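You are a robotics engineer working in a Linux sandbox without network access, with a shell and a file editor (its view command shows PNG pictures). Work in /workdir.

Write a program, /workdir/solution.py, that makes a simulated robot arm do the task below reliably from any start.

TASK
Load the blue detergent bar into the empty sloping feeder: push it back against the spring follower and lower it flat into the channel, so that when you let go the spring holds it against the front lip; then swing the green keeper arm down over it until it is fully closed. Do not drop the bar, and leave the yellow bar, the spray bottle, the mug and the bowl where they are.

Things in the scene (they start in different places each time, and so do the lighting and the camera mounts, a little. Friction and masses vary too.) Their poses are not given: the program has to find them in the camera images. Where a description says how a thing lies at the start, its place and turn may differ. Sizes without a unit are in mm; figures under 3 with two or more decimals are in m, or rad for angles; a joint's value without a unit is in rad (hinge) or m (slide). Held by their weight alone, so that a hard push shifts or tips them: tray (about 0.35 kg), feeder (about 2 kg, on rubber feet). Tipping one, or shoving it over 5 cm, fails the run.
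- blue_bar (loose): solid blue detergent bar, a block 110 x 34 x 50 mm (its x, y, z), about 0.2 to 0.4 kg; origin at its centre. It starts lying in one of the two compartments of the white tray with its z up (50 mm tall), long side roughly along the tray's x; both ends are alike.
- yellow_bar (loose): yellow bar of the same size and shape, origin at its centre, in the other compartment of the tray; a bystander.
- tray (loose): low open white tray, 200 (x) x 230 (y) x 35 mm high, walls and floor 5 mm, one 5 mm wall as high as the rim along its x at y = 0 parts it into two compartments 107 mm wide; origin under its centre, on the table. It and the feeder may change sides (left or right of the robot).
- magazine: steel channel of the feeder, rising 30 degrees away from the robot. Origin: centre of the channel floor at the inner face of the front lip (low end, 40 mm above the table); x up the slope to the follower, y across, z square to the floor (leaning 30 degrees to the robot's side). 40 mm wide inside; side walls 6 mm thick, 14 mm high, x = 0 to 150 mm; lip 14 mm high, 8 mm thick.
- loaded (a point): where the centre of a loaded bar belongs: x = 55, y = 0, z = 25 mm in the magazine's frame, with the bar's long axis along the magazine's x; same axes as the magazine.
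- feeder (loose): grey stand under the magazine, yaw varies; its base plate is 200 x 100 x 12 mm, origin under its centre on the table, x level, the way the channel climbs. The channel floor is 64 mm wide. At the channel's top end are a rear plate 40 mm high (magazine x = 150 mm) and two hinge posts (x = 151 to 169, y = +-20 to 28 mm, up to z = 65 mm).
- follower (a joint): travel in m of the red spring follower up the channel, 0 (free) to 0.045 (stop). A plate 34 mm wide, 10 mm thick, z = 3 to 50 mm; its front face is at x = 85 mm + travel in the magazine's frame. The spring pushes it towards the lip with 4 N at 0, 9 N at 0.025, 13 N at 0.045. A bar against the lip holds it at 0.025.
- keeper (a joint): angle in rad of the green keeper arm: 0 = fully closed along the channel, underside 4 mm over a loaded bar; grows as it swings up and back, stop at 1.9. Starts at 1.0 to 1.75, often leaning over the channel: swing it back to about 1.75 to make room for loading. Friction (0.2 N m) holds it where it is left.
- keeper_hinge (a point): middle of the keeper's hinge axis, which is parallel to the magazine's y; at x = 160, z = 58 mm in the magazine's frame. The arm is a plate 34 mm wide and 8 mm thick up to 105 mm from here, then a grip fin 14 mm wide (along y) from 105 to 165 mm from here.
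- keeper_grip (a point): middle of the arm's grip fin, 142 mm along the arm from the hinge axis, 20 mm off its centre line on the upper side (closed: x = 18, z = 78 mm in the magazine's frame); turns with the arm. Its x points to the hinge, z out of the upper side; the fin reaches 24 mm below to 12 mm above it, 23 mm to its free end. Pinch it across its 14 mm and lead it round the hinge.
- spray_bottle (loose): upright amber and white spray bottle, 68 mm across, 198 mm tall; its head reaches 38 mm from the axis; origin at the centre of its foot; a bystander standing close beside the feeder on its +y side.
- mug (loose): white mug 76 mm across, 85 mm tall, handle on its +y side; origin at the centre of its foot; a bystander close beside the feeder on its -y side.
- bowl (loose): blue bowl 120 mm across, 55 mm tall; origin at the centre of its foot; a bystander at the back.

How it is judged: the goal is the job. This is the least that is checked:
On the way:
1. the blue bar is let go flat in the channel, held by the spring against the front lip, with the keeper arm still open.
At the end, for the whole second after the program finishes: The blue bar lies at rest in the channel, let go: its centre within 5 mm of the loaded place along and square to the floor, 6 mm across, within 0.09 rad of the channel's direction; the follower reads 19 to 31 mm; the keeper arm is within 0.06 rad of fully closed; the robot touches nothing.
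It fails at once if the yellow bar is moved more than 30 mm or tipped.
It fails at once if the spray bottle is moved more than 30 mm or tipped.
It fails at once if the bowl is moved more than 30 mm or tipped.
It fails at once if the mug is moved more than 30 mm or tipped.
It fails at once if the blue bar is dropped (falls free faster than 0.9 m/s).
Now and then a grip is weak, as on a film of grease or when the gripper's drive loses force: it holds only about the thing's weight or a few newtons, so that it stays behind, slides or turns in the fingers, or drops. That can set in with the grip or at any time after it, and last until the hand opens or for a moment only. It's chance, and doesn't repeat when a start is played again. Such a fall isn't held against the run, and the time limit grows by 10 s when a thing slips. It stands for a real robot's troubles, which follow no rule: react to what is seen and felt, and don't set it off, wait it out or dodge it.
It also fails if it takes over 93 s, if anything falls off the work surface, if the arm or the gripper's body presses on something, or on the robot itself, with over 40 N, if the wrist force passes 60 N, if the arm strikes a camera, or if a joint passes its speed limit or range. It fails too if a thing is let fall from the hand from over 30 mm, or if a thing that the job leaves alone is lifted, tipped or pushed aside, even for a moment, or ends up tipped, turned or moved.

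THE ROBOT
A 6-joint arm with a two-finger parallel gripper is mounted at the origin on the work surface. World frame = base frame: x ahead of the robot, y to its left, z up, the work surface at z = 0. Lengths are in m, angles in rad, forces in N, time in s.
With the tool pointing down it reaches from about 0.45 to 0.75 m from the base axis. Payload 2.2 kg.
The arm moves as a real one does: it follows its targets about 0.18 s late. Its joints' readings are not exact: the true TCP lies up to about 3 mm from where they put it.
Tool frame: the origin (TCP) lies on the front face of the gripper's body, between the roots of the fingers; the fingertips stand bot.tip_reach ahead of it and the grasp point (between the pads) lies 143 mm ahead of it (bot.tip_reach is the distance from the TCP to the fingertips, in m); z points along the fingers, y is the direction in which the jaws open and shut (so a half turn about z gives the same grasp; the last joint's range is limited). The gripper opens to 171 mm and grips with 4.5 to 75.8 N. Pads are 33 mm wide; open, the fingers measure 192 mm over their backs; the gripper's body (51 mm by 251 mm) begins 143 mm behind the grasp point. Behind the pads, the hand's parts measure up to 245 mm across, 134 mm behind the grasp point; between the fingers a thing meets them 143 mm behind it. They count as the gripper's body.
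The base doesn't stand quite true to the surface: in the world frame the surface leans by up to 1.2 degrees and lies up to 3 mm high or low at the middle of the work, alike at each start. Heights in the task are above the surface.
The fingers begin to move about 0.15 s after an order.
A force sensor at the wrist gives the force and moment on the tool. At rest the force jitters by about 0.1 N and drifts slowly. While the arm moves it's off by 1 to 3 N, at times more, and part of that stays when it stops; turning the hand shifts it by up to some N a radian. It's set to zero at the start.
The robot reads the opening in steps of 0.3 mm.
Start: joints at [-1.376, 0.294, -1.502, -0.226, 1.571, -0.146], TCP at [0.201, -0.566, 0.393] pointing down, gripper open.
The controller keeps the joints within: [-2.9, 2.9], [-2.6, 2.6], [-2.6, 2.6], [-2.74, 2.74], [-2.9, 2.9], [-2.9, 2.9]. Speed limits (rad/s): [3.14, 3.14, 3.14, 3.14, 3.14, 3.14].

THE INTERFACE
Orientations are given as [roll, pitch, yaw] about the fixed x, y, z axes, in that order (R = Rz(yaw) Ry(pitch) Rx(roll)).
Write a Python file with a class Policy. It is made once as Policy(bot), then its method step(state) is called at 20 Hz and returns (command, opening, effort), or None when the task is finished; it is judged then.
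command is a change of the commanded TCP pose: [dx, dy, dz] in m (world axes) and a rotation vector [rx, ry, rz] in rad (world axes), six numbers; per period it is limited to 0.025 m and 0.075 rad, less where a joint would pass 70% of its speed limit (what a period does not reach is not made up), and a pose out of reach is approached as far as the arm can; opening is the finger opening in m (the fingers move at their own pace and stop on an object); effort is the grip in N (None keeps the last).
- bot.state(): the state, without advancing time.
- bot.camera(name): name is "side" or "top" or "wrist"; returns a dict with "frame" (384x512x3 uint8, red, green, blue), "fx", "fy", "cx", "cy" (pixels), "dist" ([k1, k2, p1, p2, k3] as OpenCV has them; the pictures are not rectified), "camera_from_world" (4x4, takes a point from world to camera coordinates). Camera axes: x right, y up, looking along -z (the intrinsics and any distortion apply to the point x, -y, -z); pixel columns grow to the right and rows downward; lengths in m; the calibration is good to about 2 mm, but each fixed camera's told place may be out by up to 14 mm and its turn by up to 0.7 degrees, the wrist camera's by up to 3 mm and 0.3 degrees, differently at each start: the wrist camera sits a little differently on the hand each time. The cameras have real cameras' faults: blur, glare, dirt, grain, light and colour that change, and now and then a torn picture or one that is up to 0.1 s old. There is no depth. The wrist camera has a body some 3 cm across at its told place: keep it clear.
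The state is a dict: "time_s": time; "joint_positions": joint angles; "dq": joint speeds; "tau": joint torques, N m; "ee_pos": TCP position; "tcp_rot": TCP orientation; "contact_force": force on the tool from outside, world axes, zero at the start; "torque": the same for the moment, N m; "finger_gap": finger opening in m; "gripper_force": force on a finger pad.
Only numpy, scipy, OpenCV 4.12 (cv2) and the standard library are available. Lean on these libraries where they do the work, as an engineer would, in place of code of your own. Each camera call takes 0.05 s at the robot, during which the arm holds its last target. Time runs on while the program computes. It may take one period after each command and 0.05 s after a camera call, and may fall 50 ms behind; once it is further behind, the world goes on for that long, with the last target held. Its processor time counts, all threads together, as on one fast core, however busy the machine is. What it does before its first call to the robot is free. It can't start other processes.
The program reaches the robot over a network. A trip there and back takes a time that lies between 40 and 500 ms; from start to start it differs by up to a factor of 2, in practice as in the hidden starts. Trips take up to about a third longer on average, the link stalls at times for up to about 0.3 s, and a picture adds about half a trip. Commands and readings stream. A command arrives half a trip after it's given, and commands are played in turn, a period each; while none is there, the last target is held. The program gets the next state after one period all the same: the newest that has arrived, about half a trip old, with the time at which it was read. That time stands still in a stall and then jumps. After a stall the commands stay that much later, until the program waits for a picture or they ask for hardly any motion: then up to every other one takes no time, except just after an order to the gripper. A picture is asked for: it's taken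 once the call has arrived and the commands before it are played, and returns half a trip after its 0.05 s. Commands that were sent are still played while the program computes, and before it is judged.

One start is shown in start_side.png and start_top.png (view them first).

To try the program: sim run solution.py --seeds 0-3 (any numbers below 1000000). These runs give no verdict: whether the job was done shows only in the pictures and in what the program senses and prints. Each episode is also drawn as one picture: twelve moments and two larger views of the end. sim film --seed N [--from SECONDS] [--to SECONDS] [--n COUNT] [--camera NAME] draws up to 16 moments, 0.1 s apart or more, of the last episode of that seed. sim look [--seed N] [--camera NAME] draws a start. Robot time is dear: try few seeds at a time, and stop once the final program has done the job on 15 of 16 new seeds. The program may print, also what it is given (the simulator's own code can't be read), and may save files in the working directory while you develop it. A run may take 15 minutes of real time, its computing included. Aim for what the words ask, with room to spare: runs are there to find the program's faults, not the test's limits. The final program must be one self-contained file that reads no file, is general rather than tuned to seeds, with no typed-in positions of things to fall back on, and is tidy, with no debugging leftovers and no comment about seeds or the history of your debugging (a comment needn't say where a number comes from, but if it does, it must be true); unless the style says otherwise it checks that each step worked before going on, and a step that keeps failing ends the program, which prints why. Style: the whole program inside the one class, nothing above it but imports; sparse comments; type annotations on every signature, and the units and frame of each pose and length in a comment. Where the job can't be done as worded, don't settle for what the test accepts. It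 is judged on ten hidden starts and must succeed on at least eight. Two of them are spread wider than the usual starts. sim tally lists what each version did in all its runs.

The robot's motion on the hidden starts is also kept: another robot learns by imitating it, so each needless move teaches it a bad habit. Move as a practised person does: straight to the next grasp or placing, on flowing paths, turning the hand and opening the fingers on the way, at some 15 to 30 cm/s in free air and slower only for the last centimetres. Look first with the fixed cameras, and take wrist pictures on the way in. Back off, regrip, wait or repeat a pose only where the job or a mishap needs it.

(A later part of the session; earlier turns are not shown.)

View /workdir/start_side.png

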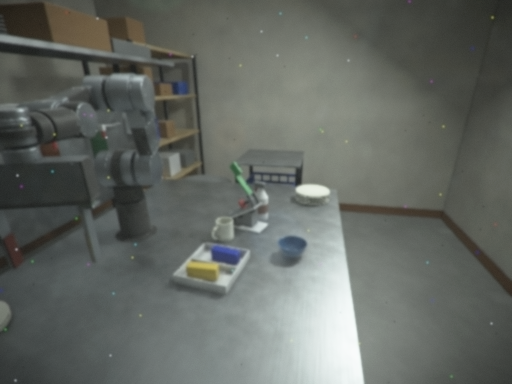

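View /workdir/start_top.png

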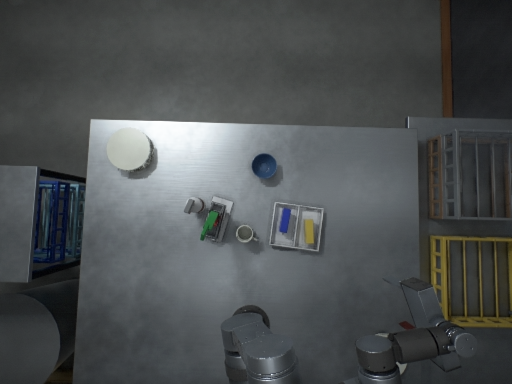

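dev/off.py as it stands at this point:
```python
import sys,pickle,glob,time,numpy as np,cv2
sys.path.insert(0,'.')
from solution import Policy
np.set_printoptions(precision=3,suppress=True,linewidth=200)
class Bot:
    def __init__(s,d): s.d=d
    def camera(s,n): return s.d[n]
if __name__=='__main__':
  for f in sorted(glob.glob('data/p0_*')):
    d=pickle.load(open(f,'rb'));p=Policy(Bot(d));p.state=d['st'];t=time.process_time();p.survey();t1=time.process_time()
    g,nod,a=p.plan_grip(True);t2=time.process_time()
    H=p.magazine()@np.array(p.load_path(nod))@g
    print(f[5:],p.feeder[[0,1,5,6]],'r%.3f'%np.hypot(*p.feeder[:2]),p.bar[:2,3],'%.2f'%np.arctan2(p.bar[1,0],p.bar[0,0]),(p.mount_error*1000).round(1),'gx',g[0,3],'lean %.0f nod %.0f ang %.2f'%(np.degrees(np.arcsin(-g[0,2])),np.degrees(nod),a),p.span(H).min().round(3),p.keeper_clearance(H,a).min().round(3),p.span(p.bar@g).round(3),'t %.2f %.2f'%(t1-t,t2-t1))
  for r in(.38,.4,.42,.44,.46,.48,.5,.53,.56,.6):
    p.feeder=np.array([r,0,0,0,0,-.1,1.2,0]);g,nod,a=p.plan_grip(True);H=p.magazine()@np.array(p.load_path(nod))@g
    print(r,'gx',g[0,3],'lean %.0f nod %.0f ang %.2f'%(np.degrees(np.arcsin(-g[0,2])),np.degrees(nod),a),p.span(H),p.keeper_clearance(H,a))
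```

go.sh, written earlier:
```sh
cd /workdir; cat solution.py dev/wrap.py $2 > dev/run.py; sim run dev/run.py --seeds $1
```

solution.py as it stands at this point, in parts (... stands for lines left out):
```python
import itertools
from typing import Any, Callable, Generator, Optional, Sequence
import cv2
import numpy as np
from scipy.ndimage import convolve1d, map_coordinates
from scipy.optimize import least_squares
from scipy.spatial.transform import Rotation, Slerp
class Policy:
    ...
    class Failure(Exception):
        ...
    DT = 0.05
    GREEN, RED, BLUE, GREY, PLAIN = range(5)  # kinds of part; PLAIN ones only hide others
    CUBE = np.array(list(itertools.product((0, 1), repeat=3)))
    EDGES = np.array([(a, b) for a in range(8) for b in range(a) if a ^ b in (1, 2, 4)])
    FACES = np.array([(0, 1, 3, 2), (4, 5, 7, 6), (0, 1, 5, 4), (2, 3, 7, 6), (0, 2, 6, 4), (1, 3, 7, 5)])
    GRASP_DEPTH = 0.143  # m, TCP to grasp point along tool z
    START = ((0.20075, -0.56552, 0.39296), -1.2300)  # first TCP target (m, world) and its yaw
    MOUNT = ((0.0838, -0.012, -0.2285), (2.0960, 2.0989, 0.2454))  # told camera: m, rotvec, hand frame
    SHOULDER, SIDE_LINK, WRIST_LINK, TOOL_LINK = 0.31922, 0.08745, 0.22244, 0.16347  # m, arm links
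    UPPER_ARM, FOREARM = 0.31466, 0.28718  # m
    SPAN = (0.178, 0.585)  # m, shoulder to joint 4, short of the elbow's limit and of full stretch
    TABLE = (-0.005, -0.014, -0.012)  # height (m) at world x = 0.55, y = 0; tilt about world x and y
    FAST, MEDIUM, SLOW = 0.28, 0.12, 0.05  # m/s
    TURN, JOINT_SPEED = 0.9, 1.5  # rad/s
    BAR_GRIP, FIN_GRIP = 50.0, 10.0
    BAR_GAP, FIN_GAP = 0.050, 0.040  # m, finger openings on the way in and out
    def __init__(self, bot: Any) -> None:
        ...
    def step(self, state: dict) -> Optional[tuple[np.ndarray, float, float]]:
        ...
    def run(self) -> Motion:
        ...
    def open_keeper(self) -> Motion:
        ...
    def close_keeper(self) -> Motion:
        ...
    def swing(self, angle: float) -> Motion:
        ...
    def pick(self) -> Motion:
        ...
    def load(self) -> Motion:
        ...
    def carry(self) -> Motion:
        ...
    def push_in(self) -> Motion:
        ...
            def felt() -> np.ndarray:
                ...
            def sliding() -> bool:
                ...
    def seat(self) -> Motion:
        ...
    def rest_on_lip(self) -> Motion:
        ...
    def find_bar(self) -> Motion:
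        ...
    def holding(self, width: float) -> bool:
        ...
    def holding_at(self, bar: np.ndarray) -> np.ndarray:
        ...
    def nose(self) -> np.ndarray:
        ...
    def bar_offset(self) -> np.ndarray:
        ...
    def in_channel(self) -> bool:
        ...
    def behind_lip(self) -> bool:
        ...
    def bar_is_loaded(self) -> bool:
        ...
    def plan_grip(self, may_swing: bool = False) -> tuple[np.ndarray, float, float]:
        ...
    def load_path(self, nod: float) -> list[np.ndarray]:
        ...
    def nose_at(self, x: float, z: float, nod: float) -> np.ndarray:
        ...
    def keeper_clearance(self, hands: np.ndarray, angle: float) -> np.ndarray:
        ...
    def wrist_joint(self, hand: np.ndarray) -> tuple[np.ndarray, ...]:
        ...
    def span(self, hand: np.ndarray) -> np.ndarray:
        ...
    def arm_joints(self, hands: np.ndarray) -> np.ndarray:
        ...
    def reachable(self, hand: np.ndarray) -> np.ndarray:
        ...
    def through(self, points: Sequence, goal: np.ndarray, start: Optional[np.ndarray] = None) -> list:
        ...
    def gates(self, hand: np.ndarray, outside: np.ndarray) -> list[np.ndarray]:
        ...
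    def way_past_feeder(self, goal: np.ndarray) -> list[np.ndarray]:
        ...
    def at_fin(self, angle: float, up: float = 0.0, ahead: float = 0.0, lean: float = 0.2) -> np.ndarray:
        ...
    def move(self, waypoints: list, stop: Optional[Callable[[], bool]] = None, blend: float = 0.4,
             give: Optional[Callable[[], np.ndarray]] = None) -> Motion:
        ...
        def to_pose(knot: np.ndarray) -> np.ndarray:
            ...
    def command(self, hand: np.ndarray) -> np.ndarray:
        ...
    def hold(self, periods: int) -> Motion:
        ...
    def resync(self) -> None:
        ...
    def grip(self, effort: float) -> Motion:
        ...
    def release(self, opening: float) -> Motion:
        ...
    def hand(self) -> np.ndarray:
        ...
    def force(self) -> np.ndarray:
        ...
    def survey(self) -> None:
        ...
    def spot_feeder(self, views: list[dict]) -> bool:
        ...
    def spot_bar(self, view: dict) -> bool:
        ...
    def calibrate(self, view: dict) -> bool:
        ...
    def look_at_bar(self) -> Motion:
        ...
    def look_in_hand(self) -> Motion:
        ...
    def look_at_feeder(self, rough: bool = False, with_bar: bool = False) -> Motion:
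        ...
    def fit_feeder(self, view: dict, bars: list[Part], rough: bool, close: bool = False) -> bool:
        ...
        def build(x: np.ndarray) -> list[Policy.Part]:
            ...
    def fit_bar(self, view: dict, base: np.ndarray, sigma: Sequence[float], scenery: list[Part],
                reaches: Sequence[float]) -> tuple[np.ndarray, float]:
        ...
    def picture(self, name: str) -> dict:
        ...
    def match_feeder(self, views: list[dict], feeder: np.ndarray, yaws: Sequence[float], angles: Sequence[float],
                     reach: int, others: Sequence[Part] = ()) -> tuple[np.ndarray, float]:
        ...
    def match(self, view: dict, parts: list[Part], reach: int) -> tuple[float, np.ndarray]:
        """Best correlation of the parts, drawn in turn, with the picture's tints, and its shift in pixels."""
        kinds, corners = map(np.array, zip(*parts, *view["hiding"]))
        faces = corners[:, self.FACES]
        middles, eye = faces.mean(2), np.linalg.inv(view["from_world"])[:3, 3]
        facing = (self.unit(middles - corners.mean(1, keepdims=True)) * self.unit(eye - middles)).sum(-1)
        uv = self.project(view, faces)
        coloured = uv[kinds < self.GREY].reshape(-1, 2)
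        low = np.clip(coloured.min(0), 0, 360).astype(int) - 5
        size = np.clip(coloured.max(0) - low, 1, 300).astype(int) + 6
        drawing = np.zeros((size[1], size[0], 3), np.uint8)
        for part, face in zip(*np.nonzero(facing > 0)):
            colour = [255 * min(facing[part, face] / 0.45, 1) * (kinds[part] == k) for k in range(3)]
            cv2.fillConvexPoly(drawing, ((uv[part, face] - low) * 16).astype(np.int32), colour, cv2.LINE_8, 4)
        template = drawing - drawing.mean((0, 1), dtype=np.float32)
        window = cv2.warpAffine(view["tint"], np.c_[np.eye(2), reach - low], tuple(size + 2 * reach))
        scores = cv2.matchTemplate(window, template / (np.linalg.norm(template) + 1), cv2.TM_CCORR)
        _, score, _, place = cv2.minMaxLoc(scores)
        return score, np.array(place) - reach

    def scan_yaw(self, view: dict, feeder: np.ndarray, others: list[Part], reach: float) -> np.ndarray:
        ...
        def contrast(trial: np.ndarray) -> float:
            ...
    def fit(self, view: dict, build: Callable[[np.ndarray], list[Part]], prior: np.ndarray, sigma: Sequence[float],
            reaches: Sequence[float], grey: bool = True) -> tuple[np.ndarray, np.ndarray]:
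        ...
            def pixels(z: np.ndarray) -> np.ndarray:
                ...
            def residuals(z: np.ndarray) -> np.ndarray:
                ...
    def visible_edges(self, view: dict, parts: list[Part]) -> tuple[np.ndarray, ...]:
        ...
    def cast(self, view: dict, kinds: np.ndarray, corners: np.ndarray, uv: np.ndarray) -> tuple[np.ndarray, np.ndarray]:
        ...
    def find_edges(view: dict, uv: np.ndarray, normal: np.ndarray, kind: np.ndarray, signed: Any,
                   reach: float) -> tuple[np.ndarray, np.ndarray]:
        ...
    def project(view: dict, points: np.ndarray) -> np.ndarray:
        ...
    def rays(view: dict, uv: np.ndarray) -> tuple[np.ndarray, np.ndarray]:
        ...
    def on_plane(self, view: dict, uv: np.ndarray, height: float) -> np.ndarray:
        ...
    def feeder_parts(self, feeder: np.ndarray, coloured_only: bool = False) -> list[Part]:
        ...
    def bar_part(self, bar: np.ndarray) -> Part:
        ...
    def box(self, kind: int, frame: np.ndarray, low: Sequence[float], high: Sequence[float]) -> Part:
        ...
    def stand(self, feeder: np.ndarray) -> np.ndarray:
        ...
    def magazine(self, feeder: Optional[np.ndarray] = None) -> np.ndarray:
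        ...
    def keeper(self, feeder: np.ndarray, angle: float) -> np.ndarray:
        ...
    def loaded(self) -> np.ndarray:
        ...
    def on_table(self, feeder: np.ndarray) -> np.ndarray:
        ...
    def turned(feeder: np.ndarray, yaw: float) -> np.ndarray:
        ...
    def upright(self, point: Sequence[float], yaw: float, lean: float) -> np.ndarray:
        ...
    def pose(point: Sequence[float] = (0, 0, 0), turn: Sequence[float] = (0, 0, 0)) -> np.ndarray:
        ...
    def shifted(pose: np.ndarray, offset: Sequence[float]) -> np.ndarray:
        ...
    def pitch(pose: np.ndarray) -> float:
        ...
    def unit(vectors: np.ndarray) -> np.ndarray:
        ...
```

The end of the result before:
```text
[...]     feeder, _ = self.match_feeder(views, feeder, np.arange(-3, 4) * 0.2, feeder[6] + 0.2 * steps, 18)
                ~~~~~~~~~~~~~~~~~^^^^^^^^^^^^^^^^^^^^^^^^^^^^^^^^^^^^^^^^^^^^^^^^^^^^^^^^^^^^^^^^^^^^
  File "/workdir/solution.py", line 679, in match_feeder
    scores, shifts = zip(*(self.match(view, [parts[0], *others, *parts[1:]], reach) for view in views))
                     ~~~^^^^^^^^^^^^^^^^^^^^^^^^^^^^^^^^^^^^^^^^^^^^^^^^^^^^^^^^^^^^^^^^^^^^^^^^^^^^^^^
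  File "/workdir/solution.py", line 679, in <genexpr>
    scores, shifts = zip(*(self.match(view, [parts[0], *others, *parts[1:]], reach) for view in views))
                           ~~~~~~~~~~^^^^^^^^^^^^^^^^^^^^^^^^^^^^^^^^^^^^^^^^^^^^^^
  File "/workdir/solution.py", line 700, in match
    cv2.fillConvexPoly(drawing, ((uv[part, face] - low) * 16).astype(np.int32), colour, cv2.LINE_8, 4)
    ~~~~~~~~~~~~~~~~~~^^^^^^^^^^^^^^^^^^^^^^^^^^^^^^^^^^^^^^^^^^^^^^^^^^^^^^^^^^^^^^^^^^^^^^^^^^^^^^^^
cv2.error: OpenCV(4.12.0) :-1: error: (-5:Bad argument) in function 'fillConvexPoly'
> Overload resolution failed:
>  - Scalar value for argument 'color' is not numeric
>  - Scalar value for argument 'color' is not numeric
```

```bash
cd /workdir; rm data/r00[3-6].pkl; python3 - <<'E'
s=open('solution.py').read()
s=s.replace("colour = [255 * min(facing[part, face] / 0.45, 1) * (kinds[part] == k) for k in range(3)]","colour = (255.0 * min(facing[part, face] / 0.45, 1) * (np.arange(3) == kinds[part])).tolist()")
open('solution.py','w').write(s)
E
wc -l solution.py; grep -o "def [a-z_]*" solution.py | sort | uniq -d; OMP_NUM_THREADS=1 python3 dev/off.py &&  sh dev/go.sh 4-7
```

```text
894 solution.py
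p0_0.pkl [ 0.489 -0.129 -0.35   1.54 ] r0.505 [0.63  0.213] -0.10 [ 1.1 -1.3  0.4] gx 0.0 lean 4 nod 15 ang 1.77 0.19 0.034 0.459 t 0.25 0.01
p0_1.pkl [0.474 0.263 0.08  1.   ] r0.542 [ 0.528 -0.216] -0.19 [-0.5 -0.4  1.1] gx 0.0 lean 6 nod 0 ang 1.77 0.179 0.026 0.377 t 0.21 0.01
p0_10.pkl [0.423 0.225 0.19  1.7  ] r0.480 [ 0.528 -0.066] -0.25 [-0.6 -2.   0.3] gx 0.01 lean 4 nod 15 ang 1.70 0.182 0.025 0.338 t 0.21 0.01
p0_11.pkl [ 0.366 -0.238 -0.37   1.68 ] r0.437 [0.379 0.407] 0.17 [ 1.6 -1.5  0.2] gx 0.035 lean 12 nod 10 ang 1.86 0.177 0.022 0.419 t 0.23 0.01
p0_2.pkl [ 0.448 -0.219 -0.31   1.07 ] r0.498 [0.594 0.397] 0.11 [ 1.8 -1.1 -0.8] gx 0.0 lean 4 nod 15 ang 1.77 0.181 0.034 0.508 t 0.24 0.01
p0_3.pkl [0.531 0.247 0.29  1.13 ] r0.585 [ 0.572 -0.062] 0.07 [0.8 1.4 0.1] gx 0.0 lean 4 nod 0 ang 1.77 0.201 0.034 0.37 t 0.22 0.01
p0_4.pkl [ 0.47  -0.284 -0.29   1.26 ] r0.549 [0.556 0.224] -0.09 [-1.6 -0.5 -2.3] gx 0.0 lean 6 nod 5 ang 1.77 0.186 0.026 0.403 t 0.25 0.01
p0_5.pkl [ 0.382  0.311 -0.14   1.67 ] r0.493 [ 0.559 -0.297] -0.49 [-2.7 -1.2 -1.3] gx 0.0 lean 4 nod 5 ang 1.67 0.185 0.024 0.428 t 0.21 0.01
p0_6.pkl [ 0.49  -0.124 -0.1    1.12 ] r0.506 [0.564 0.372] 0.04 [-0.2 -1.4  1.8] gx 0.0 lean 4 nod 15 ang 1.77 0.189 0.034 0.468 t 0.23 0.01
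p0_7.pkl [ 0.374  0.238 -0.16   1.5  ] r0.443 [ 0.46  -0.348] 0.07 [-0.3 -0.   0.4] gx 0.035 lean 8 nod 10 ang 1.77 0.184 0.026 0.413 t 0.22 0.01
p0_8.pkl [ 0.428 -0.236  0.24   1.47 ] r0.489 [0.458 0.123] -0.58 [0.4 0.5 1.1] gx 0.0 lean 4 nod 10 ang 1.77 0.186 0.034 0.262 t 0.24 0.01
p0_9.pkl [ 0.426 -0.307 -0.24   1.2  ] r0.525 [0.647 0.297] -0.05 [ 1.   1.5 -1.8] gx 0.0 lean 4 nod 10 ang 1.77 0.187 0.034 0.506 t 0.23 0.01
0.38 gx 0.035 lean 20 nod 10 ang 1.86 [0.199 0.207 0.201 0.177 0.174] [0.039 0.014 0.016 0.024 0.012]
0.4 gx 0.035 lean 18 nod 10 ang 1.86 [0.201 0.21  0.205 0.183 0.181] [0.044 0.018 0.022 0.026 0.014]
0.42 gx 0.035 lean 14 nod 10 ang 1.86 [0.189 0.201 0.198 0.179 0.178] [0.052 0.026 0.034 0.032 0.019]
0.44 gx 0.035 lean 10 nod 10 ang 1.86 [0.179 0.194 0.194 0.178 0.179] [0.062 0.034 0.045 0.037 0.024]
0.46 gx 0.035 lean 8 nod 10 ang 1.77 [0.183 0.2   0.203 0.19  0.191] [0.065 0.037 0.037 0.038 0.026]
0.48 gx 0.0 lean 8 nod 15 ang 1.86 [0.202 0.218 0.199 0.181 0.184] [0.06  0.027 0.039 0.038 0.03 ]
0.5 gx 0.0 lean 4 nod 15 ang 1.77 [0.194 0.213 0.2   0.189 0.194] [0.068 0.035 0.045 0.042 0.034]
0.53 gx 0.0 lean 4 nod 10 ang 1.77 [0.189 0.212 0.224 0.22  0.224] [0.082 0.048 0.047 0.042 0.034]
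0.56 gx 0.0 lean 6 nod 0 ang 1.77 [0.179 0.208 0.249 0.256 0.26 ] [0.108 0.075 0.048 0.036 0.026]
0.6 gx 0.0 lean 4 nod 0 ang 1.77 [0.214 0.244 0.284 0.291 0.295] [0.116 0.083 0.054 0.042 0.034]
seed 4: ran (27.87 s, 0.23 s of it while the program computed)
  peaks (forces smoothed over 0.04 s; joint_speed as a share of its limit): {'wrist_N': 27.62, 'joint_speed': 0.48}
  printed:
    log 5
    2.7 feeder [ 480.7 -291.6   -6.8] [-0.013 -0.01  -0.294  1.249  0.   ] [1. 0. 0. 1.] True
    7.2 feeder [ 481.2 -291.7   -3. ] [-0.015 -0.008 -0.299  1.78   0.   ] [1.   1.   0.   0.94] True
    10.1    bar [559.2 220.3  22.2] [-1.4 -0.6  0.2 -0.   1.   4. ] 1.0
      held [ 1.2  0.  13.3] lean 0.10 nod 0.00
    15.6    bar [ 447.3 -281.3  122. ] [ 3.9 -0.4  2.4  0.1  5.6  1.9] 1.0
    15.6    bar [ 447.1 -281.4  119.1] [ 2.4 -0.5  0.   0.   0.   2.2] 0.92
    15.6 feeder [ 484.3 -292.4   -1.7] [-0.014 -0.012 -0.292  1.803  0.   ] [0.86 1.   0.   0.8 ] True
      seat True [115.2   2.5]
    20.8 feeder [ 486.  -293.8   -3.2] [-0.017 -0.013 -0.3    1.791  0.026] [1.   0.82 0.   0.87] True
    20.8    bar [ 517.5 -303.    88.6] [ 0.4 -0.7  2.1 -0.  17.7  6.1] 1.0
    26.4 feeder [ 486.2 -293.3   -0.6] [-0.017 -0.018 -0.289 -0.004  0.025] [0.99 0.   0.   0.95] True
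    26.4    bar [ 517.9 -301.3   91. ] [ 0.6  0.4  1.7 -0.3  4.4 -0.6] 1.0
    Done: the bar is loaded and the keeper closed.
    q3 -2.55 -1.51
seed 5: ran (20.8 s, 0.14 s of it while the program computed)
  peaks (forces smoothed over 0.04 s; joint_speed as a share of its limit): {'wrist_N': 30.41, 'joint_speed': 0.47}
  printed:
    log 6
    3.0    bar [ 562.1 -296.7   29.5] [ 1.7  0.2  0.2 -0.   0.8 -5.2] 1.0
      held [ 0.6  0.  13.4] lean 0.07 nod 0.09
    8.4    bar [345.4 318.6 118.4] [  2.7  -0.4   2.8  -0.  -34.8   1.3] 1.0
    8.4    bar [345.  318.5 115. ] [ 0.9 -0.5  0.   0.   0.  -0.3] 1.0
    8.4 feeder [390.9 311.6 -11.3] [-0.013 -0.012 -0.153  1.666  0.   ] [0.87 1.   0.   0.82] True
      seat True [115.4   1.7]
    13.8 feeder [390.1 312.3 -12.9] [-0.012 -0.011 -0.156  1.661  0.026] [0.94 1.   0.   0.83] True
    13.8    bar [423.6 309.8  78.8] [ 0.7  1.7  2.1 -0.2 18.1  7.2] 1.0
    19.3 feeder [389.7 311.4 -10.4] [-0.017 -0.025 -0.152 -0.045  0.025] [0.98 0.   0.   0.83] True
    19.3    bar [424.  310.9  83. ] [ 2.9  3.5  2.2 -0.4  5.3 32.9] 0.96
    Done: the bar is loaded and the keeper closed.
    q3 -2.55 -1.46
seed 6: ran (29.08 s, 0.17 s of it while the program computed)
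  peaks (forces smoothed over 0.04 s; joint_speed as a share of its limit): {'wrist_N': 25.99, 'joint_speed': 0.45}
  printed:
    log 4
    3.2 feeder [ 488.6 -125.8  -11.6] [-0.011 -0.009 -0.088  1.06   0.   ] [0.97 0.   0.   0.85] True
    8.1 feeder [ 489.3 -124.6   -6.5] [-0.011 -0.011 -0.099  1.821  0.   ] [1.   1.   0.   0.91] True
    11.0    bar [567.4 380.   20. ] [ 0.3  0.1  0.1  0.   0.4 47.8] 1.0
      held [ 1.  0. 13.] lean 0.07 nod 0.26
    16.5    bar [ 452.5 -120.1  134. ] [ 1.4 -0.3  3.   0.1  4.5 -1.8] 0.95
    16.5    bar [ 452.6 -120.3  130.9] [ 0.6 -0.5  0.   0.   0.  -1.7] 0.94
    16.5 feeder [ 490.7 -125.5   -3.9] [-0.012 -0.012 -0.094  1.83   0.   ] [0.69 1.   0.   0.84] True
      seat True [115.    1.9]
    21.9 feeder [ 491.3 -125.8   -4.8] [-0.012 -0.011 -0.091  1.819  0.025] [0.84 0.91 0.   0.93] True
    21.9    bar [ 524.5 -128.7   86.2] [ 0.1 -0.9  1.6 -0.  17.6 -0.5] 1.0
    27.6 feeder [ 491.  -126.6   -3.6] [-0.013 -0.021 -0.081 -0.014  0.025] [1.  0.  0.  0.9] True
    27.6    bar [ 524.4 -128.2   87.9] [ 1.1  0.1  1.2 -0.1  4.4 -4.7] 1.0
    Done: the bar is loaded and the keeper closed.
    q3 -2.56 -1.26
seed 7: ran (35.31 s, 0.29 s of it while the program computed)
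  peaks (forces smoothed over 0.04 s; joint_speed as a share of its limit): {'wrist_N': 28.24, 'joint_speed': 0.43}
  printed:
    log 3
    4.2 feeder [372.3 245.7 -14.5] [-0.01   0.004 -0.194  1.477  0.   ] [0.94 0.   0.   0.87] True
    8.5 feeder [379.8 245.2 -12.9] [-0.013 -0.012 -0.2    1.87   0.   ] [1.   0.9  0.   0.91] True
    11.7    bar [ 454.7 -345.7   28.8] [-3.6  0.   0.1  0.1 -0.  -5. ] 1.0
    The bar slipped out of the fingers.
    17.3    bar [ 453.8 -345.9   28.8] [-3.4 -0.1  0.1  0.  -0.  -6.6] 1.0
      held [-8.2  0.  15.9] lean 0.14 nod 0.26
    22.4    bar [343.  253.3 125.6] [  1.4  -0.2   2.5  -0.1 -22.3   1. ] 0.96
    22.4    bar [340.3 253.7 122.3] [-2.1 -0.3  0.   0.   0.  -0.5] 1.0
    22.4 feeder [380.4 244.5 -10.4] [-0.018 -0.012 -0.198  1.879  0.   ] [0.63 0.9  0.   0.93] True
      seat True [113.1   0.8]
    27.7 feeder [381.7 245.  -10.7] [-0.012 -0.002 -0.2    1.851  0.024] [0.98 0.91 0.   0.84] True
    27.7    bar [413.8 241.8  79.2] [-1.9  2.3  1.9 -0.2 20.1 19.6] 0.97
    33.4 feeder [380.8 244.5 -13.3] [-0.014 -0.01  -0.198  0.007  0.025] [0.99 0.   0.   0.82] True
    33.4    bar [414.1 245.   75.6] [-1.6  6.   0.2 -0.9 -1.6 13.6] 0.95
    33.4 feeder [380.3 244.4 -12.3] [-0.014 -0.008 -0.197 -0.001  0.025] [0.99 0.   0.   0.85] True
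    33.4    bar [414.2 244.9  76.6] [-1.2  6.   0.2 -0.9 -1.3 10.7] 0.95
    33.4 feeder [379.9 244.6 -12.2] [-0.014 -0.007 -0.195 -0.009  0.025] [0.99 0.   0.   0.84] True
    33.4    bar [414.2 245.   76.9] [-0.7  6.   0.1 -0.7 -0.9  8.8] 0.95
    Stopped: the bar came out of its place under the keeper.
    q3 -2.55 -1.51
seed 4 drawn, picture: /workdir/pics/film_28_4.png
seed 5 drawn, picture: /workdir/pics/film_28_5.png
seed 6 drawn, picture: /workdir/pics/film_28_6.png
seed 7 drawn, picture: /workdir/pics/film_28_7.png
4 run
```

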